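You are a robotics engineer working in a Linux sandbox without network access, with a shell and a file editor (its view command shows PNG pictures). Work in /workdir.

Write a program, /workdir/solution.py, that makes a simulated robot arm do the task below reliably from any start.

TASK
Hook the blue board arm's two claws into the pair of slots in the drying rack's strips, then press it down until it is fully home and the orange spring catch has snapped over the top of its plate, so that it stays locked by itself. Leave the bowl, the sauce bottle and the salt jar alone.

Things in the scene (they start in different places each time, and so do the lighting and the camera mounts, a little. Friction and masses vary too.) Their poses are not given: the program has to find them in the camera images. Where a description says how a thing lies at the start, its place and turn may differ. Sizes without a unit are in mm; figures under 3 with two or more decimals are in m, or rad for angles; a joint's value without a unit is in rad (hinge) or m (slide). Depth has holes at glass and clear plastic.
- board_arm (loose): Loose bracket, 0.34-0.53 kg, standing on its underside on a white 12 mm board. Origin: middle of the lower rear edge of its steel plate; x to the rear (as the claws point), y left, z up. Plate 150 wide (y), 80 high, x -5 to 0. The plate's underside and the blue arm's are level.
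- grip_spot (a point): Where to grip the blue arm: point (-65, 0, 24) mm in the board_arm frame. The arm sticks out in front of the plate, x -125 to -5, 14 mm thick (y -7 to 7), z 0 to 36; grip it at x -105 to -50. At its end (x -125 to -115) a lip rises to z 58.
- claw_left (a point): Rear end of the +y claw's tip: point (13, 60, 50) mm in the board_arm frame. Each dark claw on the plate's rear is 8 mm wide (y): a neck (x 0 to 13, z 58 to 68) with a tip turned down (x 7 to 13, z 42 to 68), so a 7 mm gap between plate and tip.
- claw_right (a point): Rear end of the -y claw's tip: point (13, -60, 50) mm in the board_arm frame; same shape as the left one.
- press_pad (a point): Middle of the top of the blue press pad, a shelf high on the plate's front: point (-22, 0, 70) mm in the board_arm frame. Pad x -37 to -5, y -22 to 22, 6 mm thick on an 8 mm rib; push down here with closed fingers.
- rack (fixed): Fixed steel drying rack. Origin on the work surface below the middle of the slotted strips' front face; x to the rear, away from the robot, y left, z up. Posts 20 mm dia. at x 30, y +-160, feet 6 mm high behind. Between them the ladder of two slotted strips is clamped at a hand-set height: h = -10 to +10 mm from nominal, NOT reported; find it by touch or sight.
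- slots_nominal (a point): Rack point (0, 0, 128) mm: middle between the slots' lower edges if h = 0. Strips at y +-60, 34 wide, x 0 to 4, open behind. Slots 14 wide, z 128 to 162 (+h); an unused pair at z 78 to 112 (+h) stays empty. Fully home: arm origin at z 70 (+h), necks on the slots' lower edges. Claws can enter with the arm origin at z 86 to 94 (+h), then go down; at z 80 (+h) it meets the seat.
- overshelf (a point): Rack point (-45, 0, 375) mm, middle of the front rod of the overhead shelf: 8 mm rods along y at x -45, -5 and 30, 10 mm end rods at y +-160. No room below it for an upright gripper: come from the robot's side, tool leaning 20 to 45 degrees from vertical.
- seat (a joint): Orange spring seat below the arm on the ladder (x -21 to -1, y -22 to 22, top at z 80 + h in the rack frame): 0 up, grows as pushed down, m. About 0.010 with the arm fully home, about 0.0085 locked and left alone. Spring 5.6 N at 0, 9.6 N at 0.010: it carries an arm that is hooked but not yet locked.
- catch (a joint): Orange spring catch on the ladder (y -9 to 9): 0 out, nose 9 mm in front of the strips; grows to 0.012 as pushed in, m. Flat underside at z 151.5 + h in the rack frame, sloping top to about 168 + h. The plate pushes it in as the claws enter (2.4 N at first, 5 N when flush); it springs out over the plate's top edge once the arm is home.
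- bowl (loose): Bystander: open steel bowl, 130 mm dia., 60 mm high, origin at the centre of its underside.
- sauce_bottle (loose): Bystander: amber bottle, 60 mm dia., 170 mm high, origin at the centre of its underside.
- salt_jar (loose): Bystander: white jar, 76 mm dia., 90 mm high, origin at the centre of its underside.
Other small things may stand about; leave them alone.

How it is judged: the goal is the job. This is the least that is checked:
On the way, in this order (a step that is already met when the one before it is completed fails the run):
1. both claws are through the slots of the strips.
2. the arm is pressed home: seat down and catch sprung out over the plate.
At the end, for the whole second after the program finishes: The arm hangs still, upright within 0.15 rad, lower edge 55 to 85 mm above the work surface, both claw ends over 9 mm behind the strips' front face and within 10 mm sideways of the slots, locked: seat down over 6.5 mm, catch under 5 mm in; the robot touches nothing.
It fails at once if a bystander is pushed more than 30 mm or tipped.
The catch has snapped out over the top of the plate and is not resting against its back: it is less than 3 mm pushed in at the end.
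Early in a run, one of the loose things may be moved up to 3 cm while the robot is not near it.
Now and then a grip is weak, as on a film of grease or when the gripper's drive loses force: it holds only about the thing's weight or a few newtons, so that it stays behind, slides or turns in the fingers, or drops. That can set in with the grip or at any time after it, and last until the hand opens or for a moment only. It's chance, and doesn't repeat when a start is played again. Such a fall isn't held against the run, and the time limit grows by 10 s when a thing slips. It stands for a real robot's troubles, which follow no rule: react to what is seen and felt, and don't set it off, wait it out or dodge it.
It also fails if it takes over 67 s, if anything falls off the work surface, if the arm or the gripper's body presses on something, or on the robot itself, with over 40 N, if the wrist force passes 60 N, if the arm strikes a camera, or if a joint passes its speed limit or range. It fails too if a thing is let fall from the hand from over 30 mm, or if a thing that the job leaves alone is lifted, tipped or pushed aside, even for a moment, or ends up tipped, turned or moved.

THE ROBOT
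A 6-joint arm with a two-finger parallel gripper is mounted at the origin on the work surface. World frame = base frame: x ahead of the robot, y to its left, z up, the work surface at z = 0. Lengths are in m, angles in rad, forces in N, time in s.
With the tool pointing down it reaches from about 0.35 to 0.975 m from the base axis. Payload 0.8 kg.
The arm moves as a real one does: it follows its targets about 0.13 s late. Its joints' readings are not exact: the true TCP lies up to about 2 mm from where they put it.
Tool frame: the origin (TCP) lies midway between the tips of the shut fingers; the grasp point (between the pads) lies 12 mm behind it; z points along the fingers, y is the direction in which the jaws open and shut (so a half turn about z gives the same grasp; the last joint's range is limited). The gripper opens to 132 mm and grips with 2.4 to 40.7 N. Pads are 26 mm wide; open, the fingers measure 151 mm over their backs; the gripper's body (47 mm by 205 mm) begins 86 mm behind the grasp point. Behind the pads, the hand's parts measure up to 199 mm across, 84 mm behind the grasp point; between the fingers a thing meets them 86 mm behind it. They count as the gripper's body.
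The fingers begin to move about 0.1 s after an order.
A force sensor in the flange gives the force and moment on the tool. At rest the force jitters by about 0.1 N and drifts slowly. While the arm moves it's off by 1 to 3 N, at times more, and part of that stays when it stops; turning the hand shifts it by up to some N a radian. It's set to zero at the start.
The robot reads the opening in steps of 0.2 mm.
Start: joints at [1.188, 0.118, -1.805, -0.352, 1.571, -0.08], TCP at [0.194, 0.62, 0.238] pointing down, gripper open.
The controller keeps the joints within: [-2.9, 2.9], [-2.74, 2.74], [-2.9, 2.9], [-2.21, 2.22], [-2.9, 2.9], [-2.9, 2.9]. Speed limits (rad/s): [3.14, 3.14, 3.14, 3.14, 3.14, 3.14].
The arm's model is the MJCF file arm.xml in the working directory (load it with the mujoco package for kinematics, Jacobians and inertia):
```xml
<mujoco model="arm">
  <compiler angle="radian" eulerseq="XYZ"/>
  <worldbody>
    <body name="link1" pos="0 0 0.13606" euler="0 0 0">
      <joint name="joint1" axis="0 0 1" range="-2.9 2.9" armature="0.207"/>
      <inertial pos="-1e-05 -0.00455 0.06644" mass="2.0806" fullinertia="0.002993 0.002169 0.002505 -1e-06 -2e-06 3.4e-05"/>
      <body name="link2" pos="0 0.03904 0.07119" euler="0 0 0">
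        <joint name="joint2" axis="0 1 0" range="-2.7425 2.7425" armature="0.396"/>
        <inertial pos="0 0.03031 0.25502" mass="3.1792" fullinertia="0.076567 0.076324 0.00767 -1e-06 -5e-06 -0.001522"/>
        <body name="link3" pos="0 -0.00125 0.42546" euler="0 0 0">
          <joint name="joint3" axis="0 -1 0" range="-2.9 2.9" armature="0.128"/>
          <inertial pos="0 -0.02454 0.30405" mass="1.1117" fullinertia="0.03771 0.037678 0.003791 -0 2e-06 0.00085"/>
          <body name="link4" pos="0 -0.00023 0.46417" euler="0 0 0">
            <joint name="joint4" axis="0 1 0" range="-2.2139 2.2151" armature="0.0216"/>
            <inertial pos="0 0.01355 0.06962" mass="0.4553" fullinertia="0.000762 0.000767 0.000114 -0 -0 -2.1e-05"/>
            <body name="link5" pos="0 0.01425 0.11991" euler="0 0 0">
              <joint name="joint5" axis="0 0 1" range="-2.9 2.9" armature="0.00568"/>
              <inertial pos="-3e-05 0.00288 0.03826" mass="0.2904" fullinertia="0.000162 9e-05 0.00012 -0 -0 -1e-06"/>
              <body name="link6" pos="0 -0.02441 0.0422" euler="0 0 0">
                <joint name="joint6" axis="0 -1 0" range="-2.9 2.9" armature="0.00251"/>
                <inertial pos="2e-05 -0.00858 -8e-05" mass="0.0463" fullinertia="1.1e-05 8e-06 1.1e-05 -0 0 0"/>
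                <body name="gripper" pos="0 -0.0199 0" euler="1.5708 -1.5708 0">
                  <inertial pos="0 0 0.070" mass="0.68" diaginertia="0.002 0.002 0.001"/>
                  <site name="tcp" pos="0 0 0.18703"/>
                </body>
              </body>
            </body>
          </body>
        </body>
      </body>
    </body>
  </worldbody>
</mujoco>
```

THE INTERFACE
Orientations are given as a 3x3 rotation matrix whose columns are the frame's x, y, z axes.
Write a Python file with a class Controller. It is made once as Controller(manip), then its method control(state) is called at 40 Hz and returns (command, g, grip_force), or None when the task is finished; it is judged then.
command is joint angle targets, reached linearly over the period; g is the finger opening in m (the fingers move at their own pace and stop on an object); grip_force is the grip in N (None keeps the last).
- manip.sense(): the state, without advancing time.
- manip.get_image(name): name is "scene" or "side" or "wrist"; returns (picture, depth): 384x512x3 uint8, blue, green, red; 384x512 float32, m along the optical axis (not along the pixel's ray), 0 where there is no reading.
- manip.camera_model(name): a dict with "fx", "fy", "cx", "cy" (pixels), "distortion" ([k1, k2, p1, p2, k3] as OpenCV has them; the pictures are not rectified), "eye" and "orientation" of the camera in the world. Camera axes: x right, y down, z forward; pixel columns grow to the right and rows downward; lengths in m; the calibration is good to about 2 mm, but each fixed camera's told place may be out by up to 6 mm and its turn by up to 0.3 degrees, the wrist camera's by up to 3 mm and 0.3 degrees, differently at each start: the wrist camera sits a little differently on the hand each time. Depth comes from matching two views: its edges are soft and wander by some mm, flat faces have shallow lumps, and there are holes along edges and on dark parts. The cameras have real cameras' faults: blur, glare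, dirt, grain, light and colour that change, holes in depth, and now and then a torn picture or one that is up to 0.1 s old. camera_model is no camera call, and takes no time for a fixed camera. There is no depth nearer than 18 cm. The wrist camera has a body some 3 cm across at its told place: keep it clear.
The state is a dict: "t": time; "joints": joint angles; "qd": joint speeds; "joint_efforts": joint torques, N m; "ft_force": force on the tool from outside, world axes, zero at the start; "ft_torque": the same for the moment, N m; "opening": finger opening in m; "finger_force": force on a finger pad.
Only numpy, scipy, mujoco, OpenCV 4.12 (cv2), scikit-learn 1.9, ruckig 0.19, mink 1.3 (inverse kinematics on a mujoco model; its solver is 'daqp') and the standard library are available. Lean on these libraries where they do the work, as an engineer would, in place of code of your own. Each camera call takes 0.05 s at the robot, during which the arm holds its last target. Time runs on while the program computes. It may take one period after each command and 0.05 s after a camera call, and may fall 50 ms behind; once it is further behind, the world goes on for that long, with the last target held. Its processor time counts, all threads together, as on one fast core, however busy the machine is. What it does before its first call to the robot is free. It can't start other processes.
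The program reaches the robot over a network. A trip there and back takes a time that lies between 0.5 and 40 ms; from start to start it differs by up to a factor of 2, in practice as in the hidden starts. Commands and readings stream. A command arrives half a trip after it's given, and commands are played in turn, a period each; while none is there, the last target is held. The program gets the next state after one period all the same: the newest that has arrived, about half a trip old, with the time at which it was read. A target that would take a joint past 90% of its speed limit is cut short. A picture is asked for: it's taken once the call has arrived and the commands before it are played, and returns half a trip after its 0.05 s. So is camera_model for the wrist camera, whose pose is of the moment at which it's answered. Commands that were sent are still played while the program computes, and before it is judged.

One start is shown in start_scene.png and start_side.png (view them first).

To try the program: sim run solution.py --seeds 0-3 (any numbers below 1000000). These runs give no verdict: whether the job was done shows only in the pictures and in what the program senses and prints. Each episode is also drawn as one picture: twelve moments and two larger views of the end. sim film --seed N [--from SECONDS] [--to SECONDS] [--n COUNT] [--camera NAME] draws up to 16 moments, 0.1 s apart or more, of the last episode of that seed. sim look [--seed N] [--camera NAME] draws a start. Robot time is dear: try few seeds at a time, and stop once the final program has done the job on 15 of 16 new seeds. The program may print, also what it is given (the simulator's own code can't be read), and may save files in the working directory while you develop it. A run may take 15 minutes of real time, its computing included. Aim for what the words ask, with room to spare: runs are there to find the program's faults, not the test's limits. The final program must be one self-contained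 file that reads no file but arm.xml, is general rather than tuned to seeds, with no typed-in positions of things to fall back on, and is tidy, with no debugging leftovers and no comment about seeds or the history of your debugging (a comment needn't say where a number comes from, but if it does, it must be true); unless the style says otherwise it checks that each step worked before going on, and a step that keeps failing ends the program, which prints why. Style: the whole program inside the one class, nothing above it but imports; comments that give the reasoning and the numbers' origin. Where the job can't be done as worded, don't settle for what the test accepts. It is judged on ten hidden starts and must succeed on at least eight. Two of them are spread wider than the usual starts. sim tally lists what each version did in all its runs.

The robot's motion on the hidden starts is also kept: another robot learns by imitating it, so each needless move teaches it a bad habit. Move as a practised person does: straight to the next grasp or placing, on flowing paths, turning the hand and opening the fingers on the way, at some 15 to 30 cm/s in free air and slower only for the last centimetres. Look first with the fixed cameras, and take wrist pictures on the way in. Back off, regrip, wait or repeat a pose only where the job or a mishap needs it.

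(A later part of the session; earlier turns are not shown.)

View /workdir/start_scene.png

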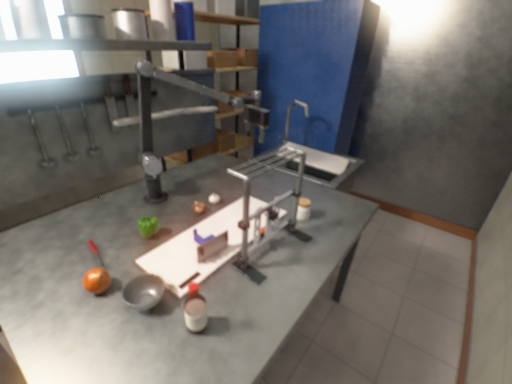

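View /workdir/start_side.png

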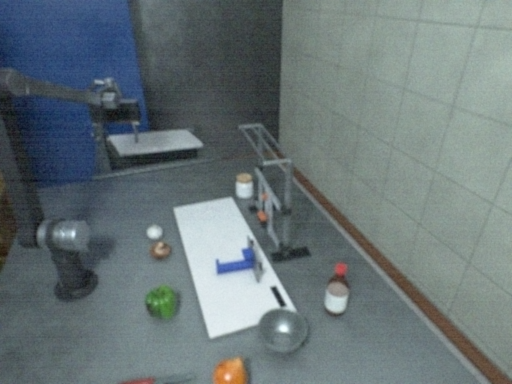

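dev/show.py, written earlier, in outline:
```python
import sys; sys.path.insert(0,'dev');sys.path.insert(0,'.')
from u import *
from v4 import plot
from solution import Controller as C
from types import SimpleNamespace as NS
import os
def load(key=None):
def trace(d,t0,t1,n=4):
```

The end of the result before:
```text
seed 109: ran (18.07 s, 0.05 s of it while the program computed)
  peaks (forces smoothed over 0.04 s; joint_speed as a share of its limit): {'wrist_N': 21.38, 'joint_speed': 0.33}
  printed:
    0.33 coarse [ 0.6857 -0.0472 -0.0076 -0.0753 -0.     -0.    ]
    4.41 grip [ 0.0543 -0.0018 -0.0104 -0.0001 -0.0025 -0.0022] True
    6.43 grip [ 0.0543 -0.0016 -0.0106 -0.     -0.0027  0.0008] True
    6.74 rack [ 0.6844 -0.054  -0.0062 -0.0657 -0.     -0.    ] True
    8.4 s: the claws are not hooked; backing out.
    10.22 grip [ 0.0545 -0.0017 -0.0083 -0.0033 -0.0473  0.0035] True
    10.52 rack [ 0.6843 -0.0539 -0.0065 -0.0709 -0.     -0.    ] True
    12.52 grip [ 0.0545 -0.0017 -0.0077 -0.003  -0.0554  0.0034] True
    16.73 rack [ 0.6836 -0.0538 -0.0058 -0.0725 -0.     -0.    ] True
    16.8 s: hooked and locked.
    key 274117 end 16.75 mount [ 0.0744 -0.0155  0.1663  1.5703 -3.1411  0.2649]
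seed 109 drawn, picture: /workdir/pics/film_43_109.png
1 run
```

```bash
cd /workdir && python dev/show.py 274117 5.6 12.4 3 | cut -c1-190
```

```text
5.63 set [-142.2   61.9   89.8] is [-169.7  107.2   74.4] v278 F [-0.3  1.1 -5.8] M [-3 88 -1] o13.8 f40 cpu0 ['hook:235']
5.71 set [-133.8   43.9   93.3] is [-160.7   88.4   78.2] v287 F [ 0.5  1.2 -6.6] M [ 0 80  1] o13.8 f40 cpu0 ['hook:235']
5.78 set [-126.5   28.1   96.4] is [-151.5   69.6   82.2] v281 F [ 1.9  1.1 -6.3] M [-3 76  2] o13.8 f40 cpu0 ['hook:235']
5.86 set [-120.9   15.9   98.8] is [-143.2   51.2   85.5] v268 F [ 0.8  0.2 -6. ] M [-3 77  1] o13.8 f40 cpu0 ['hook:235']
5.93 set [-117.1    7.7  100.4] is [-135.8   33.    88.8] v265 F [ 1.2  2.3 -6.3] M [ 0 78  1] o13.8 f40 cpu0 ['hook:235']
6.01 set [-115.     3.4  101.2] is [-129.2   14.5   92.4] v270 F [ 1.4 -0.3 -6.2] M [-1 70  2] o13.8 f40 cpu1 ['hook:235']
6.08 set [-113.1    1.9  101.5] is [-124.8    0.8   95.6] v126 F [ 0.2 -2.  -5.3] M [-27  70 -28] o13.8 f40 cpu0 ['hook:235']
6.16 set [-110.6    1.8  101.5] is [-121.2    0.9   97.7] v 86 F [-0.2  0.9 -6.3] M [-4 80 -9] o13.8 f40 cpu0 ['hook:235']
6.23 set [-108.     1.8  101.5] is [-117.2    3.8  100.2] v 74 F [ 0.6  1.6 -5.9] M [ 0 79  7] o13.8 f40 cpu0 ['hook:235']
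6.31 set [-105.3    1.8  101.5] is [-113.3    3.8  101.8] v 53 F [-0.7  1.7 -5.4] M [ 0 76  5] o13.8 f40 cpu0 ['hook:235']
6.38 set [-102.7    1.8  101.5] is [-110.4    2.3  101.8] v 37 F [-0.5  0.9 -6.1] M [-15  82  -5] o13.8 f40 cpu3 ['hook:235']
6.54 set [-100.1    1.8  101.5] is [-104.3    3.2  101.4] v 38 F [ 0.9  0.9 -5.3] M [-5 78  0] o13.8 f40 cpu9 ['hook:235']
6.62 set [-97.5   1.8 101.5] is [-102.5    2.7  101.8] v 21 F [ 0.3  1.5 -5.2] M [-5 79  1] o13.8 f40 cpu11 ['hook:235']
6.69 set [-94.8   1.8 101.5] is [-100.9    2.5  101.2] v 23 F [ 0.1  1.  -5.2] M [-3 82  0] o13.8 f40 cpu15 ['hook:235']
6.77 set [-91.4   9.4 100.1] is [-97.9   9.9  99.5] v 33 F [ 0.1  1.  -5.6] M [-4 85  1] o13.8 f40 cpu0 ['hook:235']
6.84 set [-88.9   8.2 100.4] is [-95.1   9.5  99.8] v 40 F [-0.1  1.5 -5.6] M [-5 81  2] o13.8 f40 cpu0 ['hook:235']
6.92 set [-86.5   5.5 100.9] is [-92.2   9.3 100.1] v 37 F [ 0.2  1.4 -6. ] M [-6 80  1] o13.8 f40 cpu0 ['hook:235']
6.99 set [-84.4   2.9 101.5] is [-89.8   8.8 100.2] v 33 F [ 0.1  1.2 -5.5] M [-3 81  0] o13.8 f40 cpu0 ['hook:235']
7.07 set [-82.3   1.7 101.7] is [-87.5   7.8 100.5] v 33 F [ 0.4  1.  -5.5] M [-4 83 -1] o13.8 f40 cpu0 ['hook:235']
7.14 set [-79.7   1.6 101.8] is [-85.2   6.4 101.2] v 39 F [-0.3  1.9 -5.5] M [-2 80  4] o13.8 f40 cpu2 ['hook:235']
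7.22 set [-77.1   1.6 101.8] is [-82.8   3.5 101.6] v 55 F [-1.3  0.5 -5.4] M [-8 82  1] o13.8 f40 cpu0 ['hook:235']
7.29 set [-74.5   1.6 101.8] is [-80.5   1.7 101.7] v 36 F [-0.6  0.8 -5.7] M [-4 80  2] o13.8 f40 cpu1 ['hook:236']
7.37 set [-72.    1.6 101.8] is [-78.   -0.2 101.6] v 42 F [ 0.4  0.5 -5. ] M [-7 82 -1] o13.8 f40 cpu0 ['hook:236']
7.44 set [-69.4   1.6 101.8] is [-75.4  -1.2 101.6] v 36 F [-0.   1.  -5.4] M [-1 81  1] o13.8 f40 cpu0 ['hook:236']
7.52 set [-66.8   1.6 101.8] is [-72.9  -2.3 101.7] v 35 F [-0.6  1.3 -5.9] M [-8 83  0] o13.8 f40 cpu0 ['hook:236']
7.59 set [-64.2   1.6 101.8] is [-70.3  -2.5 101.6] v 34 F [-0.1  1.4 -5.4] M [-5 80  4] o13.8 f40 cpu2 ['hook:236']
7.67 set [-61.6   1.6 101.8] is [-68.4  -3.  101.2] v 21 F [-5.5  1.  -3. ] M [ -1 149   2] o13.8 f40 cpu2 ['hook:236']
7.74 set [-58.9   1.6 101.8] is [-68.7  -2.8  98. ] v 49 F [-6.9  1.3 -4.6] M [ -2 166   1] o13.8 f40 cpu0 ['hook:236']
7.82 set [-56.3   1.6 101.8] is [-68.8  -2.9  95.4] v 32 F [-11.9   0.4  -2.7] M [ -1 224   1] o13.8 f40 cpu1 ['hook:236']
7.89 set [-54.7   1.6 101.8] is [-69.   -3.   92.5] v 39 F [-15.4   1.3  -3. ] M [ -2 268   0] o13.8 f40 cpu2 ['hook:236']
7.97 set [-54.7   1.6 101.8] is [-68.2  -3.   91. ] v 19 F [-19.5   0.7  -0.4] M [  5 328   1] o13.8 f40 cpu1 ['hook:236']
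8.04 set [-54.7   1.6 101.8] is [-67.6  -3.   90.2] v 11 F [-20.8   1.1   0.5] M [  7 338   2] o13.8 f40 cpu1 ['hook:236']
8.12 set [-54.7   1.6 101.8] is [-67.4  -3.   89.9] v  3 F [-21.1   0.7   0.3] M [  4 341   1] o13.8 f40 cpu2 ['hook:236']
8.19 set [-54.7   1.6 101.8] is [-67.3  -3.   89.8] v  0 F [-21.    0.2   0.7] M [  5 342   0] o13.8 f40 cpu0 ['hook:236']
8.27 set [-54.7   1.6 101.8] is [-67.3  -3.   89.7] v  0 F [-20.9   0.5   0.5] M [  5 343   2] o13.8 f40 cpu0 ['hook:236']
8.34 set [-54.7   1.6 101.8] is [-67.3  -3.   89.7] v  0 F [-21.2   0.5   0.6] M [  5 342   0] o13.8 f40 cpu0 ['hook:236']
8.42 set [-54.8   1.6 101.8] is [-67.3  -3.   89.7] v  0 F [-20.9   0.7   0.7] M [  5 343   0] o13.8 f40 cpu1 ['hook:239']
8.49 set [-55.9   1.6 101.8] is [-67.3  -3.   89.7] v  0 F [-20.9   0.8   0.5] M [  5 343   0] o13.8 f40 cpu2 ['hook:239']
8.57 set [-58.4   1.6 101.8] is [-67.3  -3.   89.7] v  0 F [-21.1   0.5   0.6] M [  5 342   1] o13.8 f40 cpu0 ['hook:239']
8.64 set [-61.    1.6 101.8] is [-67.3  -3.   89.7] v  0 F [-21.    0.7   0.6] M [  5 342   1] o13.8 f40 cpu0 ['hook:239']
8.72 set [-63.7   1.6 101.8] is [-67.3  -3.   89.7] v  0 F [-21.    0.2   0.7] M [  5 342   1] o13.8 f40 cpu2 ['hook:239']
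8.79 set [-66.3   1.6 101.8] is [-67.4  -3.   90. ] v  5 F [-17.    0.6  -2.4] M [  2 316  -2] o13.8 f40 cpu0 ['hook:239']
8.87 set [-68.2   1.6 101.8] is [-67.5  -3.   90.9] v  7 F [-9.7  0.3 -6.1] M [ -7 246  -4] o13.8 f40 cpu0 ['hook:239']
8.94 set [-68.6   1.6 101.8] is [-67.4  -2.5  92.6] v 38 F [-5.5  0.8 -6.1] M [ -6 186  -3] o13.8 f40 cpu0 ['hook:239']
9.02 set [-68.7   1.6 101.8] is [-67.2  -1.7  95. ] v 26 F [-3.9  1.3 -6.7] M [ -5 160  -2] o13.8 f40 cpu0 ['hook:239']
9.09 set [-69.9   1.6 101.8] is [-67.   -1.6  96.5] v 20 F [-2.   1.  -6.7] M [ -8 139  -3] o13.8 f40 cpu0 ['hook:239']
9.17 set [-72.4   1.6 101.8] is [-66.8  -1.3  98.6] v 30 F [-1.5  0.5 -7. ] M [ -7 122  -2] o13.8 f40 cpu1 ['hook:239']
9.24 set [-75.    1.6 101.8] is [-66.3  -0.6 101.9] v 55 F [ 1.4  0.9 -5.6] M [-6 77  0] o13.8 f40 cpu0 ['hook:239']
9.32 set [-77.6   1.6 101.8] is [-67.3  -0.1 104.9] v 36 F [ 1.1  0.8 -4.3] M [-4 66 -2] o13.8 f40 cpu1 ['hook:239']
9.39 set [-79.1   1.6 101.8] is [-71.4  -0.  103.7] v 70 F [ 1.4  1.2 -5.6] M [-5 80 -2] o13.8 f40 cpu1 ['hook:239']
9.47 set [-79.3   1.6 101.8] is [-75.9   0.5 101.8] v 55 F [ 0.6  0.9 -6. ] M [-5 90 -3] o13.8 f40 cpu0 ['hook:239']
9.54 set [-79.6   1.6 101.8] is [-78.    1.1 101.7] v 18 F [ 0.7  0.7 -5.3] M [-3 86 -2] o13.8 f40 cpu2 ['hook:235']
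9.62 set [-81.5   1.6 101.8] is [-78.3   1.3 102.5] v 10 F [ 0.6  0.9 -5.1] M [-4 79 -1] o13.8 f40 cpu0 ['hook:235']
9.69 set [-86.6   1.6 101.8] is [-78.8   1.6 102.7] v 13 F [ 1.   1.4 -5.1] M [-4 77 -1] o13.8 f40 cpu0 ['hook:235']
9.77 set [-93.9   1.6 101.8] is [-80.9   1.8 102.5] v 37 F [ 1.8  1.5 -4.4] M [-4 75 -3] o13.8 f40 cpu1 ['hook:235']
9.84 set [-101.8    1.6  101.8] is [-85.3   2.1 102.3] v 69 F [ 1.   0.3 -5.7] M [-5 75 -3] o13.8 f40 cpu2 ['hook:235']
9.92 set [-108.7    1.6  101.8] is [-91.9   2.9 102.2] v 96 F [ 1.6  0.3 -6. ] M [-5 78 -4] o13.8 f40 cpu0 ['hook:235']
9.99 set [-112.8    1.6  101.8] is [-99.5   3.9 101.9] v103 F [ 1.2  1.1 -5.8] M [-3 81 -1] o13.8 f40 cpu0 ['hook:235']
10.07 set [-112.9    1.6  101.8] is [-106.5    4.2  101.6] v 85 F [ 1.   1.4 -5.3] M [-6 88 -4] o13.8 f40 cpu1 ['hook:235']
10.14 set [-110.6    1.6  101.8] is [-111.1    4.6  101.5] v 46 F [ 0.   0.1 -5.3] M [-5 90 -2] o13.8 f40 cpu0 ['hook:235']
10.22 set [-107.9    1.6  101.8] is [-112.2    4.5  101.6] v  2 F [ 0.5  1.1 -5.8] M [-7 90 -3] o13.8 f40 cpu55 ['hook:235']
10.37 set [-105.3    1.6  101.8] is [-111.8    3.5  102. ] v 14 F [ 1.3  1.1 -6. ] M [-6 79 -1] o13.8 f40 cpu13 ['hook:235']
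10.44 set [-102.7    1.6  101.8] is [-111.9    2.9  101.3] v 16 F [ 0.5  1.  -5.8] M [-6 88 -3] o13.8 f40 cpu16 ['hook:235']
10.52 set [-99.9   1.  102. ] is [-109.2    2.   101.7] v 44 F [ 0.2  1.2 -5.8] M [-4 88  0] o13.8 f40 cpu0 ['hook:235']
10.59 set [-97.3   1.  102. ] is [-105.     1.5  102.9] v 58 F [-0.   1.2 -4.7] M [-6 77  1] o13.8 f40 cpu2 ['hook:235']
10.67 set [-94.6   1.2 102. ] is [-101.4    1.   103.2] v 42 F [-0.2  0.9 -5.5] M [-7 77  5] o13.8 f40 cpu0 ['hook:235']
10.74 set [-92.    1.4 101.9] is [-98.9   0.7 102.2] v 33 F [-0.4  1.2 -5.3] M [-2 81  3] o13.8 f40 cpu0 ['hook:235']
10.82 set [-89.3   1.5 101.9] is [-96.6  -0.3 101.3] v 38 F [ 0.1  1.3 -5.8] M [-4 83  2] o13.8 f40 cpu2 ['hook:235']
10.89 set [-86.7   1.5 101.9] is [-93.5  -1.4 101.6] v 46 F [ 0.1  0.4 -5.6] M [-8 78 -1] o13.8 f40 cpu0 ['hook:235']
10.97 set [-84.3   1.5 101.9] is [-90.1  -1.6 102.4] v 45 F [ 0.1  1.4 -5.3] M [-5 73  2] o13.8 f40 cpu0 ['hook:235']
11.04 set [-82.    1.5 101.9] is [-87.3  -1.5 102.5] v 34 F [ 0.6  1.  -5.2] M [-6 71  0] o13.8 f40 cpu2 ['hook:235']
11.12 set [-79.4   1.5 101.9] is [-85.3  -0.6 101.9] v 29 F [ 0.8  1.1 -6. ] M [-4 75  0] o13.8 f40 cpu0 ['hook:235']
11.19 set [-76.8   1.5 101.9] is [-83.2   0.2 101.4] v 30 F [ 0.6  0.8 -5.3] M [-2 76  1] o13.8 f40 cpu1 ['hook:235']
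11.27 set [-74.2   1.5 101.9] is [-80.7   0.6 101.4] v 36 F [ 0.7  1.1 -5.2] M [-5 75  0] o13.8 f40 cpu1 ['hook:236']
11.34 set [-71.7   1.5 101.9] is [-77.8   1.  101.7] v 38 F [ 0.5  1.4 -5.8] M [-3 73  1] o13.8 f40 cpu0 ['hook:236']
11.42 set [-69.2   1.5 101.9] is [-75.1   1.5 101.8] v 35 F [ 0.2  0.6 -5.6] M [-2 73  1] o13.8 f40 cpu2 ['hook:236']
11.49 set [-66.6   1.5 101.9] is [-72.6   1.6 101.8] v 32 F [ 0.2  0.8 -5.3] M [-3 74  0] o13.8 f40 cpu0 ['hook:236']
11.57 set [-63.9   1.5 101.9] is [-70.1   1.6 101.7] v 33 F [ 0.6  1.6 -5.5] M [-4 74  1] o13.8 f40 cpu0 ['hook:236']
11.64 set [-61.3   1.5 101.9] is [-67.5   1.8 101.7] v 35 F [ 0.5  1.1 -5.8] M [-5 76  0] o13.8 f40 cpu2 ['hook:236']
11.72 set [-58.7   1.5 101.9] is [-64.8   1.8 101.8] v 35 F [ 0.5  0.9 -5.3] M [-4 75  1] o13.8 f40 cpu1 ['hook:236']
11.79 set [-56.1   1.5 101.9] is [-63.    1.6 101.1] v 23 F [-2.6  0.8 -4.5] M [ -4 103   0] o13.8 f40 cpu0 ['hook:236']
11.87 set [-53.5   1.5 101.9] is [-61.6   1.5  99.6] v 26 F [-2.8  1.5 -4.7] M [ -3 116   0] o13.8 f40 cpu0 ['hook:236']
11.94 set [-51.5   1.5 101.9] is [-59.2   1.5  99.4] v 36 F [-3.1  1.1 -5.3] M [ -5 126  -1] o13.8 f40 cpu0 ['hook:236']
12.02 set [-51.    1.5 101.9] is [-56.6   1.5  99.4] v 32 F [-4.4  1.  -5.6] M [ -5 134   2] o13.8 f40 cpu1 ['hook:236']
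12.09 set [-51.1   1.5 101.8] is [-55.2   1.5  99.2] v  7 F [-9.   0.5 -3.7] M [  1 174   3] o13.8 f40 cpu0 ['hook:236']
12.17 set [-51.5   1.5 100.7] is [-55.4   1.4  98.1] v 13 F [-9.4  0.8 -3.7] M [ -3 174   0] o13.8 f40 cpu0 ['hook:236']
12.24 set [-52.4   1.5  98.4] is [-55.3   1.3  97.7] v  1 F [-9.9  1.1 -3.2] M [ -2 182   0] o13.8 f40 cpu0 ['hook:236']
12.32 set [-53.3   1.5  96. ] is [-55.4   1.3  96.9] v 18 F [-9.9  1.  -2.5] M [ -1 180  -1] o13.8 f40 cpu0 ['hook:236']
12.39 set [-54.2   1.5  93.5] is [-55.5   1.3  95.4] v 17 F [-9.2  1.5 -3.7] M [ -1 181  -2] o13.8 f40 cpu1 ['hook:236']
```

```bash
cd /workdir && cat > dev/lat.py <<'EOF'
import sys; sys.path.insert(0,'dev')
from show import *
for f in sorted(glob.glob('data/r_*')):
    d=pickle.load(open(f,'rb'));L=d['log']
    idx=[i for i,l in enumerate(L) if any('line_up' in p for p in l['ph']) or any('insert' in p for p in l['ph'])]
    if not idx: continue
    ins=[i for i in idx if any('insert' in p for p in L[i]['ph'])]
    if not ins: continue
    i0=ins[0];R=L[i0]['rack'];G=L[i0]['grip']
    def held(v): return C.local(R,(C.pose(v[:3],*v[3:])@G)[:3,3])*1000
    js=range(i0-32,i0+28,4)
    print(f[7:13],'corr %.1f'%(held(L[i0]['set'])[1]-held(L[i0-32]['set'])[1]),' y',np.array([held(L[j]['hand'])[1] for j in js]))
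    print('                 x',np.array([held(L[j]['hand'])[0] for j in js]).round().astype(int))
EOF
python dev/lat.py; python dev/show.py 274117
```

View /workdir/pics/a.png

```text
252069 corr -0.4  y [-2.  -0.3 -0.3 -0.4  0.1  0.5  0.4  1.1  1.   0.5  0.6  0.4  0.3  0.2  0. ]
                 x [-57 -51 -44 -42 -39 -37 -36 -34 -30 -26 -23 -20 -17 -13  -9]
254857 corr 4.6  y [-5.  -4.4 -4.4 -4.  -4.1 -4.2 -3.2 -1.   0.2  0.6  0.9  1.2  1.5  2.   2.2]
                 x [-48 -46 -43 -39 -36 -34 -32 -29 -27 -23 -20 -16 -13 -10  -8]
258251 corr -1.2  y [ 1.5  1.3  0.9  1.1  1.1  1.1  0.7 -0.4 -0.2 -0.1 -0.1  0.1 -0.   0.   0.3]
                 x [-55 -50 -45 -43 -40 -36 -33 -31 -27 -23 -19 -16 -13 -10  -7]
260219 corr 0.2  y [ 3.3  0.4 -2.  -0.4 -0.7 -0.4 -0.3  0.  -0.3 -0.1 -0.1 -0.2 -0.1 -0.2 -0.1]
                 x [-65 -58 -54 -46 -44 -42 -38 -35 -31 -27 -24 -21 -17 -14 -10]
260737 corr -2.1  y [ 5.9  3.6  3.5  2.6  1.8  0.5  0.3 -0.  -0.1 -0.3 -0.4 -0.1 -0.1  0.   1.9]
                 x [-49 -46 -43 -38 -36 -35 -33 -30 -27 -23 -20 -16 -13 -10  -9]
261539 corr -0.8  y [ 0.1  1.3  0.6  0.2  0.3  0.3  0.4  0.3  0.5 -0.6 -0.6 -0.3  0.2 -0.1 -1. ]
                 x [-61 -54 -52 -49 -46 -42 -38 -32 -27 -24 -20 -16 -12  -9  -7]
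266743 corr -0.1  y [ 5.7  1.7 -0.5 -2.2 -2.7 -2.4 -2.4 -2.4 -1.1 -0.4 -0.2  0.3  0.3  0.3  0.4]
                 x [-46 -42 -38 -32 -31 -31 -30 -30 -27 -23 -19 -16 -13 -10  -8]
267767 corr 0.8  y [ 0.5  2.3  1.5  0.3 -0.2 -1.  -1.  -0.4 -0.1 -0.1 -0.1 -0.2 -0.3 -0.2  0.7]
                 x [-54 -50 -45 -43 -40 -36 -32 -30 -27 -23 -20 -16 -13  -9  -8]
269448 corr 1.0  y [ 1.6  0.9  4.7  4.2  2.8  0.7 -0.6 -1.  -0.9 -1.6 -1.4 -1.5 -1.4 -1.2 -1.1]
                 x [-54 -51 -43 -41 -39 -35 -32 -30 -28 -25 -22 -20 -16 -12  -9]
274117 corr -7.5  y [ 8.7  8.7  8.4  7.7  7.3  6.8  5.8  3.2 -0.1 -2.7 -4.1 -4.6 -4.8 -4.7 -4.8]
                 x [-54 -48 -46 -43 -39 -35 -32 -29 -26 -23 -19 -16 -14 -15 -15]
275220 corr 0.8  y [-4.3 -7.4 -4.6 -2.5 -0.5  0.1 -0.4 -0.4 -0.7 -0.9 -0.3  0.2 -0.   0.  -0. ]
                 x [-48 -45 -41 -37 -33 -27 -25 -24 -23 -23 -23 -21 -17 -13  -9]
275494 corr 4.7  y [-3.3 -4.1 -4.3 -4.5 -4.5 -4.8 -4.4 -3.1 -1.5 -0.9 -0.4  0.1  0.5  1.3  1.6]
                 x [-36 -36 -36 -35 -33 -30 -27 -23 -22 -22 -22 -20 -16 -12 -10]
276581 corr 1.9  y [ 1.   1.6 -0.3 -0.5 -1.  -1.8 -1.9 -1.6 -1.3 -0.5 -0.1 -0.   0.1 -0.   0.1]
                 x [-56 -51 -45 -42 -39 -36 -34 -31 -27 -24 -22 -20 -17 -13 -10]
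278401 corr 0.7  y [-5.5 -2.8 -2.2 -1.  -0.4 -0.1  0.7  0.6  0.2  0.2  0.1  0.1  0.1  0.1 -0.4]
                 x [-58 -51 -47 -43 -39 -36 -34 -30 -26 -22 -19 -16 -12  -9  -7]
278827 corr 4.4  y [-6.4 -4.2 -2.2 -2.3 -2.5 -2.3 -2.4 -2.3 -1.2 -0.4  0.3  0.5  1.   1.8  2.1]
                 x [-34 -34 -35 -35 -35 -34 -34 -32 -28 -25 -23 -20 -17 -14 -10]
282045 corr 0.8  y [-0.8 -0.1 -1.  -1.  -1.3 -1.4 -1.3 -1.3 -0.6 -0.5 -0.2  0.1 -0.1 -0.1 -0. ]
                 x [-50 -47 -40 -39 -37 -37 -36 -34 -31 -27 -24 -21 -17 -14 -10]
286358 corr 6.7  y [-8.3 -7.7 -6.8 -6.9 -7.6 -7.6 -6.3 -4.  -1.5 -0.6  0.   0.3  0.3  1.2  2. ]
                 x [-33 -32 -31 -31 -31 -29 -25 -21 -19 -18 -18 -16 -13 -14 -14]
```

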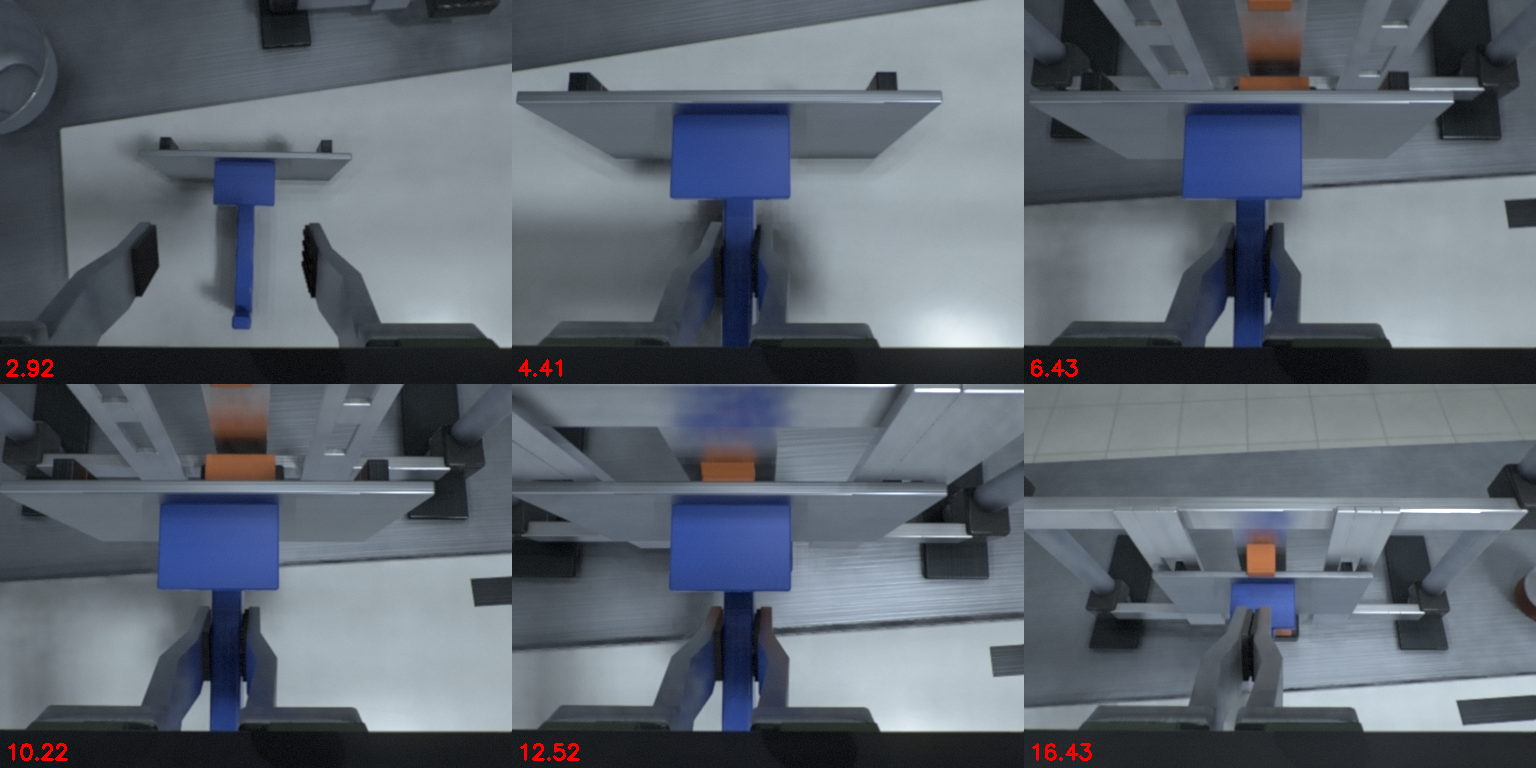

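```bash
cd /workdir && cat > dev/sid.py <<'EOF'
import sys; sys.path.insert(0,'dev')
from show import *
np.set_printoptions(precision=4,suppress=True,linewidth=200)
d=load('274117');L=d['log']
print(L[0].keys())
for l in L:
    if 6.0<l['t']<7.8 : print('%.3f'%l['t'],'cmd %.2f q %.2f qd %.1f tau %.2f'%(l['cmd'][0]*1000,l['joints'][0]*1000,l['qd'][0]*1000,l['joint_efforts'][0]))
EOF
python dev/sid.py
```

```text
dict_keys(['t', 'joints', 'qd', 'joint_efforts', 'ft_force', 'ft_torque', 'finger_force', 'opening', 'cmd', 'g', 'gf', 'set', 'hand', 'cpu', 'ph', 'rack', 'grip'])
6.008 cmd -168.03 q -133.33 qd -313.3 tau 0.33
6.033 cmd -169.53 q -140.03 qd -263.6 tau -1.00
6.058 cmd -170.45 q -147.54 qd -324.5 tau -0.49
6.083 cmd -170.90 q -154.96 qd -248.8 tau 0.77
6.108 cmd -171.01 q -159.74 qd -145.3 tau 0.42
6.133 cmd -170.92 q -162.91 qd -113.6 tau -0.46
6.158 cmd -170.75 q -165.48 qd -88.4 tau -0.90
6.183 cmd -170.58 q -167.03 qd -42.6 tau -1.45
6.208 cmd -170.41 q -167.80 qd -20.8 tau -1.61
6.233 cmd -170.24 q -168.09 qd -3.0 tau -1.58
6.258 cmd -170.07 q -167.93 qd 16.1 tau -1.57
6.283 cmd -169.89 q -167.29 qd 32.6 tau -1.59
6.308 cmd -169.72 q -166.31 qd 46.8 tau -1.58
6.333 cmd -169.55 q -165.10 qd 49.8 tau -1.61
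6.358 cmd -169.39 q -164.16 qd 15.0 tau -1.59
6.383 cmd -169.22 q -164.38 qd -28.3 tau -1.39
6.408 cmd -169.05 q -165.25 qd -35.9 tau -1.38
6.433 cmd -168.88 q -165.87 qd -12.8 tau -1.40
6.542 cmd -168.72 q -165.22 qd -10.3 tau -1.58
6.567 cmd -168.55 q -165.58 qd -15.0 tau -1.45
6.592 cmd -168.38 q -165.96 qd -12.0 tau -1.37
6.617 cmd -168.22 q -166.21 qd -8.6 tau -1.44
6.642 cmd -168.06 q -166.39 qd -11.3 tau -1.48
6.667 cmd -167.89 q -166.60 qd -10.1 tau -1.47
6.692 cmd -167.73 q -166.78 qd -5.2 tau -1.49
6.717 cmd -167.57 q -166.90 qd -1.7 tau -1.53
6.742 cmd -167.43 q -167.00 qd -6.0 tau -1.55
6.767 cmd -167.41 q -167.12 qd -2.5 tau -1.46
6.792 cmd -167.65 q -167.24 qd -4.5 tau -1.41
6.817 cmd -168.27 q -167.29 qd -2.5 tau -1.42
6.842 cmd -169.34 q -167.35 qd -2.4 tau -1.41
6.867 cmd -170.79 q -167.40 qd -1.2 tau -1.45
6.892 cmd -172.49 q -167.45 qd -5.5 tau -1.51
6.917 cmd -174.31 q -167.60 qd -7.9 tau -1.59
6.942 cmd -176.13 q -167.83 qd -12.5 tau -1.60
6.967 cmd -177.83 q -168.12 qd -10.2 tau -1.57
6.992 cmd -179.29 q -168.45 qd -13.5 tau -1.59
7.017 cmd -180.37 q -168.90 qd -22.3 tau -1.59
7.042 cmd -180.97 q -169.54 qd -31.8 tau -1.62
7.067 cmd -181.19 q -170.36 qd -36.5 tau -1.58
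7.092 cmd -181.15 q -171.29 qd -37.6 tau -1.63
7.117 cmd -180.97 q -172.26 qd -43.3 tau -1.73
7.142 cmd -180.77 q -173.50 qd -59.2 tau -1.94
7.167 cmd -180.58 q -175.01 qd -55.8 tau -1.55
7.192 cmd -180.38 q -176.24 qd -39.1 tau -1.41
7.217 cmd -180.19 q -177.17 qd -37.5 tau -1.39
7.242 cmd -179.99 q -178.20 qd -46.0 tau -1.39
7.267 cmd -179.80 q -179.42 qd -52.9 tau -1.40
7.292 cmd -179.61 q -180.64 qd -45.6 tau -1.41
7.317 cmd -179.42 q -181.62 qd -33.0 tau -1.38
7.342 cmd -179.24 q -182.28 qd -20.6 tau -1.37
7.367 cmd -179.06 q -182.80 qd -20.4 tau -1.23
7.392 cmd -178.88 q -183.37 qd -23.5 tau -0.93
7.417 cmd -178.70 q -184.01 qd -24.3 tau -0.61
7.442 cmd -178.51 q -184.58 qd -18.7 tau -0.23
7.467 cmd -178.32 q -184.93 qd -6.6 tau 0.19
7.492 cmd -178.14 q -185.08 qd -2.8 tau 0.60
7.517 cmd -177.95 q -185.22 qd -8.2 tau 1.07
7.542 cmd -177.76 q -185.40 qd -7.6 tau 1.55
7.567 cmd -177.58 q -185.57 qd -7.5 tau 2.05
7.592 cmd -177.39 q -185.60 qd 4.0 tau 1.62
7.617 cmd -177.20 q -185.45 qd 11.0 tau 1.58
7.642 cmd -177.02 q -185.18 qd 9.3 tau 1.59
7.667 cmd -176.84 q -185.00 qd 6.0 tau 1.65
7.692 cmd -176.65 q -184.82 qd 8.8 tau 1.59
7.717 cmd -176.47 q -184.62 qd 6.2 tau 1.62
7.742 cmd -176.29 q -184.45 qd 8.9 tau 1.61
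7.767 cmd -176.11 q -184.30 qd 7.7 tau 1.58
7.792 cmd -175.93 q -184.16 qd 3.6 tau 1.61
```

```bash
cd /workdir && cat > dev/sid.py <<'EOF'
import sys; sys.path.insert(0,'dev')
from show import *
np.set_printoptions(precision=3,suppress=True,linewidth=200)
for f in sorted(glob.glob('data/r_*')):
    d=pickle.load(open(f,'rb'));L=d['log']
    idx=[i for i,l in enumerate(L) if any('line_up' in p for p in l['ph'])]
    ins=[i for i,l in enumerate(L) if any('insert' in p for p in l['ph'])]
    if not ins: continue
    i0=ins[0]
    t=np.array([l['t'] for l in L]);dt=np.diff(t)
    a=max(i for i in range(i0) if dt[i]>0.04)+1
    b=i0+22
    g=lambda k:np.array([l[k][0] for l in L])
    c,q,qd,tau=g('cmd'),g('joints'),g('qd'),g('joint_efforts')
    best=None
    for D in np.arange(0.03,0.2,0.0125):
        cd=np.interp(t-D,t,c); e=cd-q; I=np.cumsum(e*np.r_[0,dt]); v=np.gradient(cd,t)
        A=np.c_[e,-qd,v,I,np.ones_like(e)][a+6:b]
        x=np.linalg.lstsq(A,tau[a+6:b],rcond=None)[0]; r=np.std(A@x-tau[a+6:b])
        if best is None or r<best[0]: best=(r,D,x)
    print(f[7:13],b-a,'res %.3f sd %.2f D %.3f'%(best[0],tau[a+6:b].std(),best[1]),best[2][:4])
EOF
python dev/sid.py
```

```text
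252069 48 res 0.041 sd 0.06 D 0.130 [ 28.528   5.306   6.225 -40.368]
254857 55 res 0.394 sd 1.06 D 0.117 [ 422.479   49.955   10.159 1342.412]
258251 49 res 0.033 sd 0.05 D 0.067 [116.06    8.847  -5.843 -59.241]
260219 42 res 0.044 sd 0.08 D 0.030 [ 75.643   0.945  17.167 123.397]
260737 57 res 0.033 sd 0.06 D 0.142 [-7.853  4.019 11.683  0.328]
261539 50 res 0.092 sd 0.22 D 0.155 [133.734  14.506  18.378 -75.309]
266743 44 res 0.092 sd 0.49 D 0.067 [ 274.875   15.644   67.114 1330.078]
267767 48 res 0.037 sd 0.06 D 0.155 [  38.216    6.261    4.34  -190.944]
269448 46 res 0.101 sd 1.16 D 0.092 [ 294.811   19.86   -26.926 1669.375]
274117 52 res 0.411 sd 1.38 D 0.192 [283.877  11.693   2.481 681.648]
275220 35 res 0.056 sd 0.10 D 0.030 [145.022  19.105 -12.899  27.512]
275494 59 res 0.214 sd 1.23 D 0.080 [ 479.205   59.257   -4.046 1194.439]
276581 49 res 0.042 sd 0.05 D 0.155 [  -9.444    3.511   12.735 -399.641]
278401 53 res 0.025 sd 0.04 D 0.167 [ -21.032    4.43    12.331 -876.557]
278827 47 res 0.209 sd 0.95 D 0.030 [ 260.778   44.095   26.266 2437.143]
282045 47 res 0.054 sd 0.09 D 0.192 [ 362.952   -0.142  -12.681 1800.148]
286358 54 res 0.126 sd 0.68 D 0.055 [ 75.009   2.567  17.487 489.688]
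```

```bash
cd /workdir && cat > dev/sid.py <<'EOF'
import sys; sys.path.insert(0,'dev')
from show import *
from scipy.optimize import least_squares
np.set_printoptions(precision=2,suppress=True,linewidth=200)
S=[]
for f in sorted(glob.glob('data/r_*')):
    d=pickle.load(open(f,'rb'));L=d['log']
    ins=[i for i,l in enumerate(L) if any('insert' in p for p in l['ph'])]
    if not ins: continue
    i0=ins[0];R=L[i0]['rack'];G=L[i0]['grip']
    t=np.array([l['t'] for l in L]);dt=np.diff(t)
    a=max(i for i in range(i0) if dt[i]>0.04)+1
    held=lambda v: C.local(R,(C.pose(v[:3],*v[3:])@G)[:3,3])
    X=np.array([held(l['hand']) for l in L[a-10:i0+40]]);Y=np.array([held(l['set']) for l in L[a-10:i0+40]])
    b=a-10+np.argmax(X[:,0]>-0.0135)
    ic=next(i for i in range(a,i0) if L[i]['rack'] is R or np.allclose(L[i]['rack'],R))
    g=lambda k:np.array([l[k][0] for l in L[a-10:b+8]])
    S.append(NS(k=f[7:13],t=t[a-10:b+8],c=g('cmd'),q=g('joints'),tau=g('joint_efforts'),n=b-a+10,y=X[:b-a+18,1],ys=Y[:b-a+18,1],r=np.hypot(*R[:2,3]),tc=t[ic],ti=t[i0]))
def sim(s,kp,kd,ki,D,Fc,I0,c=None):
    c=s.c if c is None else c
    T=np.arange(s.t[12],s.t[-1],0.005);cd=np.interp(T-D,s.t,c);q=s.q[12];I=I0;out=np.empty(len(T))
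    for i,x in enumerate(cd):
        e=x-q;I+=ki*e*.005;u=kp*e+I
        v=u/(kd+Fc/0.006) if abs(u)<Fc+kd*.006 else (u-np.sign(u)*Fc)/kd
        q+=v*.005;out[i]=q
    return np.interp(s.t,T,out)
big=[s for s in S if abs(s.ys[10]-s.ys[-1])>0.0018]
def res(p):
    o=[]
    for j,s in enumerate(big):
        D,Fc,I0=p[3+3*j:6+3*j]
        o+=[(sim(s,*np.exp(p[:3]),D,Fc,I0)-s.q)[12:s.n]*1000,[(Fc-np.abs(s.tau[12:s.n]).max()*.85)*3,(D-.09)*30]]
    return np.concatenate(o)
p=least_squares(res,np.r_[np.log([400,40,1300]),np.ravel([[.09,1.3,s.tau[12]] for s in big])],diff_step=1e-3).x
K=np.exp(p[:3]);print(K,'rms mrad',np.std(res(p)))
def ss(t): t=np.clip(t,0,1);return t*t*(3-2*t)
for j,s in enumerate(big):
    P=p[3+3*j:6+3*j];corr=s.ys[-1]-s.ys[10];q0=sim(s,*K,*P)
    print(s.k,P,'corr %.1f'%(corr*1000),'real y at gate/entry',np.interp([s.ti,s.t[s.n]],s.t,s.y)*1000,'model misfit',(q0-s.q)[s.n]*s.r*1000)
    for name,frac,t0,T in [('2/3 rest in creep',.67,s.ti-.35,.45),('2/3 rest in insert',.67,s.ti,.6),('3/4 rest in insert',.75,s.ti,.6),('0.6 rest in insert',.6,s.ti,.6)]:
        c=s.c-(1-frac)*(s.ys-s.ys[10])/s.r+(1-frac)*corr/s.r*ss((s.t-t0)/T)
        y=s.y+(sim(s,*K,*P,c)-q0)*s.r
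        print('      ',name,np.interp([s.ti,s.t[s.n]],s.t,y)*1000)
EOF
python dev/sid.py
```

```text
[165.02  21.88 685.17] rms mrad 0.5569791345462991
254857 [0.1  1.   0.04] corr 4.6 real y at gate/entry [0.22 1.52] model misfit 0.3265696131427652
       2/3 rest in creep [-1.23  0.79]
       2/3 rest in insert [-1.73 -0.26]
       3/4 rest in insert [-1.25  0.18]
       0.6 rest in insert [-2.15 -0.64]
260737 [ 0.17  1.36 -1.35] corr -2.1 real y at gate/entry [-0.08 -0.11] model misfit -0.31973486539004
       2/3 rest in creep [ 0.65 -0.19]
       2/3 rest in insert [0.75 0.5 ]
       3/4 rest in insert [0.55 0.35]
       0.6 rest in insert [0.93 0.63]
274117 [ 0.15  1.7  -1.32] corr -7.5 real y at gate/entry [-0.06 -4.8 ] model misfit -0.18337851573614822
       2/3 rest in creep [ 2.02 -4.26]
       2/3 rest in insert [ 2.51 -2.77]
       3/4 rest in insert [ 1.88 -3.26]
       0.6 rest in insert [ 3.06 -2.34]
275494 [ 0.04  0.95 -0.53] corr 4.7 real y at gate/entry [-1.52  1.09] model misfit 0.3470357924176916
       2/3 rest in creep [-2.93  0.7 ]
       2/3 rest in insert [-3.73 -0.79]
       3/4 rest in insert [-3.22 -0.3 ]
       0.6 rest in insert [-4.09 -1.24]
276581 [ 0.13  1.26 -1.  ] corr 2.0 real y at gate/entry [-1.31 -0.03] model misfit -0.13540288209062884
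       2/3 rest in creep [-1.44 -0.13]
       2/3 rest in insert [-1.58 -0.52]
       3/4 rest in insert [-1.5  -0.38]
       0.6 rest in insert [-1.65 -0.65]
278827 [0.05 1.59 1.83] corr 4.7 real y at gate/entry [-1.2   1.89] model misfit -0.13580996150498975
       2/3 rest in creep [-1.25  1.8 ]
       2/3 rest in insert [-1.35  1.07]
       3/4 rest in insert [-1.32  1.26]
       0.6 rest in insert [-1.39  0.89]
286358 [ 0.06  2.2  -0.75] corr 6.7 real y at gate/entry [-1.45  0.32] model misfit 0.8030590255781092
       2/3 rest in creep [-3.44  0.16]
       2/3 rest in insert [-4.44 -1.87]
       3/4 rest in insert [-3.7  -1.46]
       0.6 rest in insert [-5.1  -2.21]
```

```bash
cd /workdir && cat >> dev/sid.py <<'EOF'
print('--- gate with look-ahead, model')
def run(s,P,ahead,scale=1.0,limit=2.0):
    # the logged command is replayed up to the gate, held 5 mm short while waiting, then resumed
    dt=.005;D,Fc,I0=P;kp,kd,ki=K
    cc=s.c+(scale-1)*(s.ys-s.ys[10])/s.r; off=s.y-(s.q-s.c)*s.r-s.ys
    sl=(cc[s.n-2]-cc[s.n-10])/(s.t[s.n-2]-s.t[s.n-10])
    ref=np.interp(s.ti,s.t,cc)
    q=s.q[12];I=I0;t=s.t[12];H=[];Cs=[];go=None;lag=0;Y=[]
    while True:
        if go is None and t>s.ti+.1: lag+=dt
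        elif go is not None and t<go+.1 and lag>0: lag+=dt
        tt=t-lag
        c=np.interp(tt,s.t,cc);Cs.append(c)
        x=Cs[max(0,len(Cs)-1-int(D/dt))]
        e=x-q;I+=ki*e*dt;u=kp*e+I
        q+=dt*(u/(kd+Fc/0.006) if abs(u)<Fc+kd*.006 else (u-np.sign(u)*Fc)/kd)
        prog=min(tt,t-.2)-s.ti
        y=(q-ref-sl*prog)*s.r;Y.append(y);t+=dt
        if go is None and t>=s.ti and (max(abs(y),abs(y+ahead*(y-Y[-21])))<.0015 or t>s.ti+limit): go=t
        if go is not None and t-lag>s.t[s.n]-(.1 if lag>.1 else 0): return go-s.ti,y*1000
for j,s in enumerate(big):
    P=p[3+3*j:6+3*j]
    print(s.k,[np.array(run(s,P,a,sc)) for sc in (1,1.5) for a in (0,3,4)])
print('--- would the look-ahead have held the logged runs?')
for s in S:
    y=np.interp([s.ti,s.ti-.1],s.t,s.y)*1000;print(s.k,'%.1f %.1f'%(y[0],y[0]+3*(y[0]-y[1])),end=' | ')
EOF
python dev/sid.py | sed -n '/--- gate/,$p'
```

```text
--- gate with look-ahead, model
254857 [array([0.  , 1.98]), array([0.85, 1.72]), array([0.85, 1.72]), array([0.  , 2.46]), array([0.91, 1.46]), array([0.91, 1.46])]
260737 [array([ 0.  , -0.46]), array([ 0.  , -0.46]), array([ 0.  , -0.46]), array([ 0.  , -0.52]), array([ 0.  , -0.52]), array([ 0.  , -0.52])]
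274117 [array([ 0.  , -2.44]), array([1.27, 2.2 ]), array([1.27, 2.2 ]), array([ 0.  , -2.65]), array([1.24, 2.32]), array([1.24, 2.32])]
275494 [array([0.12, 2.4 ]), array([1.35, 2.47]), array([1.35, 2.47]), array([0.06, 2.56]), array([1.23, 2.32]), array([1.23, 2.32])]
276581 [array([0.  , 0.03]), array([0.  , 0.03]), array([0.  , 0.03]), array([0.13, 0.05]), array([0.13, 0.05]), array([0.13, 0.05])]
278827 [array([0.1 , 2.31]), array([1.96, 2.94]), array([1.96, 2.94]), array([0.17, 3.5 ]), array([2.  , 3.08]), array([2.  , 3.08])]
286358 [array([0.06, 1.23]), array([2.  , 1.06]), array([2.  , 1.06]), array([0.  , 1.93]), array([1.89, 0.94]), array([1.89, 0.94])]
--- would the look-ahead have held the logged runs?
252069 1.0 0.8 | 254857 0.2 3.7 | 258251 -0.2 0.3 | 260219 -0.3 -1.4 | 260737 -0.1 -0.2 | 261539 0.5 1.1 | 266743 -1.1 2.8 | 267767 -0.1 1.1 | 269448 -0.9 -0.5 | 274117 -0.1 -9.9 | 275220 -0.7 -1.6 | 275494 -1.5 3.2 | 276581 -1.3 -0.5 | 278401 0.2 -0.8 | 278827 -1.2 2.1 | 282045 -0.6 1.6 | 286358 -1.5 6.1 |
```

```bash
cd /workdir && cat > dev/bias.py <<'EOF'
import sys; sys.path.insert(0,'dev')
from show import *
for f in sorted(glob.glob('data/r_*')):
    d=pickle.load(open(f,'rb'));L=d['log'];sh=[s for s in d['shots'] if s['n']=='wrist']
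    ins=[i for i,l in enumerate(L) if any('insert' in p for p in l['ph'])]
    if not ins: continue
    R=L[ins[0]]['rack'];R0=sh[0]['rack']
    db=(sh[1]['bracket']-sh[0]['bracket'])[:3,3]@R[:3,:3]*1000;dr=(R-R0)[:3,3]@R[:3,:3]*1000
    print(f[7:13],'bracket',db[:2],'rack',dr,'left',dr[1]-db[1])
EOF
python dev/bias.py
cat > dev/mc.py <<'EOF'
import numpy as np
np.set_printoptions(precision=2,suppress=True,linewidth=200)
r=np.random.default_rng(0);N=3000
corr=r.normal(0,.004,N).clip(-.01,.01);slope=r.normal(0,.006,N);Fc=r.uniform(.9,2,N);D=r.uniform(.06,.16,N);rad=.62
kp,kd,ki=[v*r.uniform(.85,1.15,N) for v in (165,21.9,685)]
I0=Fc*r.choice([-1,1],N)*r.uniform(.5,1,N);e0=r.normal(0,.001,N)
def ss(t): t=np.clip(t,0,1);return t*t*(3-2*t)
def run(frac=1,k=0,T=0,t_on=0,entry=.92,lag=.2):
    dt=.005;n=int(entry/dt);q=e0/rad-slope/rad*.2;I=I0.copy();Cs=np.zeros((n,N));Y=np.zeros((n,N));u=0
    plan=lambda t:corr*(frac*ss(t/.38)+(1-frac)*ss((t-.53)/.6))
    for i in range(n):
        t=i*dt;Y[i]=q*rad-slope*(t-.2)
        if i%5==0 and t>=t_on:
            err=Y[i]-plan(t-lag);prev=Y[max(i-20,0)]-plan(t-lag-.1)
            u=-k*(err+T*(err-prev)/.1)
        Cs[i]=(plan(t)+u)/rad
        j=np.maximum(i-(D/dt).astype(int),0);e=Cs[j,np.arange(N)]+slope*(t-D)/rad-q
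        I+=ki*e*dt;w=kp*e+I
        q=q+dt*np.where(abs(w)<Fc+kd*.006,w/(kd+Fc/.006),(w-np.sign(w)*Fc)/kd)
    y=abs(Y[-1]-corr)*1000
    return np.r_[np.percentile(y,[50,90,99]),100*(y>2).mean(),100*(y>3).mean()]
print('p50 p90 p99 %>2 %>3')
for a in [{},dict(frac=.8),dict(frac=.7),dict(frac=.6),dict(k=.5),dict(k=1),dict(k=.5,T=.1),dict(k=1,T=.1),dict(k=.5,T=.2),dict(k=.5,T=.1,frac=.75),dict(k=.7,T=.1,frac=.75),dict(k=.5,frac=.75),dict(entry=1.3),dict(entry=1.3,k=.5,T=.1)]:
    print(a,run(**a))
EOF
python dev/mc.py
```

```text
252069 bracket [24.1 -6.7] rack [ 1.3 -1.1 -2.9] left 5.643934378753117
254857 bracket [ -9.  -14.8] rack [-4.5  4.9  2.2] left 19.738972582329183
258251 bracket [ 19.7 -18.9] rack [ 0.   4.5 -3.8] left 23.425009992150798
260219 bracket [12.4  6.8] rack [ 1.1 -1.7 -2.8] left -8.490890608945472
260737 bracket [-3.4 25.9] rack [-5.4 -3.   0.4] left -28.892136539723623
261539 bracket [5.2 2.6] rack [ 3.   0.7 -1.5] left -1.8636562796480383
266743 bracket [ -1.3 -22. ] rack [-1.5  2.2  3. ] left 24.258591707379455
267767 bracket [1.7 1.2] rack [ 2.6  0.6 -1.3] left -0.6491959527681732
269448 bracket [-2.2 -3. ] rack [-3.2  1.1 -6.2] left 4.015105923128539
274117 bracket [ 0.5 -7.4] rack [-0.8 -6.8  1.4] left 0.5770576813179735
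275220 bracket [19.9 -5.7] rack [-3.3  5.7  2.4] left 11.366072300372473
275494 bracket [-11.6  22.5] rack [ 0.4  4.3 -4. ] left -18.157594017541804
276581 bracket [-7.8 10.4] rack [0.3 2.6 4.1] left -7.74661329220903
278401 bracket [  4.8 -13.9] rack [-0.3  1.7  1.5] left 15.555824395352543
278827 bracket [-2.8  6.2] rack [-1.2  5.1  2.9] left -1.17236949910854
282045 bracket [ -2.2 -29.2] rack [1.2 0.6 3.6] left 29.752290563991664
286358 bracket [ 19.1 -19.6] rack [0.8 6.6 3.1] left 26.19362247112612
p50 p90 p99 %>2 %>3
{} [ 0.98  2.19  3.47 14.    2.37]
{'frac': 0.8} [ 0.76  2.24  3.75 13.73  3.57]
{'frac': 0.7} [ 0.86  2.48  4.21 16.5   5.37]
{'frac': 0.6} [ 1.05  2.79  4.67 21.53  8.33]
{'k': 0.5} [0.7  1.71 2.61 4.83 0.33]
{'k': 1} [0.6  1.78 3.04 7.27 1.1 ]
{'k': 0.5, 'T': 0.1} [0.61 1.6  2.5  3.93 0.27]
{'k': 1, 'T': 0.1} [0.53 1.47 2.65 3.57 0.43]
{'k': 0.5, 'T': 0.2} [0.59 1.54 2.48 3.63 0.3 ]
{'k': 0.5, 'T': 0.1, 'frac': 0.75} [0.54 1.46 2.47 3.1  0.17]
{'k': 0.7, 'T': 0.1, 'frac': 0.75} [0.5  1.29 2.11 1.53 0.  ]
{'k': 0.5, 'frac': 0.75} [0.5  1.43 2.57 3.4  0.47]
{'entry': 1.3} [ 0.85  2.04  3.37 10.77  2.03]
{'entry': 1.3, 'k': 0.5, 'T': 0.1} [0.53 1.53 2.63 3.67 0.47]
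```

```bash
cd /workdir && sed -i "/^print('--- gate with look-ahead/,\$d" dev/sid.py && cat >> dev/sid.py <<'EOF'
print('--- steering on the fitted cases: y at gate, at claw entry')
def simk(s,P,k,T=0):
    D,Fc,I0=P;kp,kd,ki=K
    TT=np.arange(s.t[12],s.t[-1],0.005);c=np.interp(TT,s.t,s.c);old=np.interp(TT-.2,s.t,s.c);q=s.q[12];I=I0;out=np.empty(len(TT));U=np.zeros(len(TT));u=0;E=np.zeros(len(TT))
    cd=np.interp(TT-D,s.t,s.c)
    for i,t in enumerate(TT):
        E[i]=q-old[i]
        if i%5==0 and t>=s.tc: u+=.5*(-k*(E[i]+T*(E[i]-E[max(i-20,0)])/.1)-u)
        U[i]=u
        e=cd[i]+U[max(0,i-int(D/.005))]-q;I+=ki*e*.005;w=kp*e+I
        q+=.005*(w/(kd+Fc/0.006) if abs(w)<Fc+kd*.006 else (w-np.sign(w)*Fc)/kd);out[i]=q
    return np.interp(s.t,TT,out)
for j,s in enumerate(big):
    P=p[3+3*j:6+3*j];q0=simk(s,P,0)
    print(s.k,[np.interp([s.ti,s.t[s.n]],s.t,s.y+(simk(s,P,*a)-q0)*s.r)*1000 for a in ((0,),(.5,),(.5,.1),(.5,.2),(.7,.15))])
EOF
python dev/sid.py | sed -n '/--- steer/,$p'
```

```text
--- steering on the fitted cases: y at gate, at claw entry
254857 [array([0.22, 1.52]), array([1.16, 1.98]), array([1.68, 1.86]), array([2.23, 1.54]), array([2.66, 0.79])]
260737 [array([-0.08, -0.11]), array([ 0.38, -0.23]), array([ 0.47, -0.15]), array([0.6 , 0.06]), array([0.77, 0.15])]
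274117 [array([-0.06, -4.8 ]), array([-0.26, -1.2 ]), array([-0.48, -0.2 ]), array([-0.81, -0.37]), array([-0.95, -0.45])]
275494 [array([-1.52,  1.09]), array([-0.43,  1.44]), array([-0.46,  1.24]), array([-0.51,  1.13]), array([-0.4 ,  1.14])]
276581 [array([-1.31, -0.03]), array([-1.51,  0.08]), array([-1.35,  0.16]), array([-1.21,  0.22]), array([-1.26,  0.26])]
278827 [array([-1.2 ,  1.89]), array([-1.56,  1.35]), array([-1.57,  1.49]), array([-1.57,  1.61]), array([-1.7 ,  1.48])]
286358 [array([-1.45,  0.32]), array([0.58, 1.13]), array([0.64, 0.72]), array([0.53, 0.49]), array([0.86, 0.67])]
```

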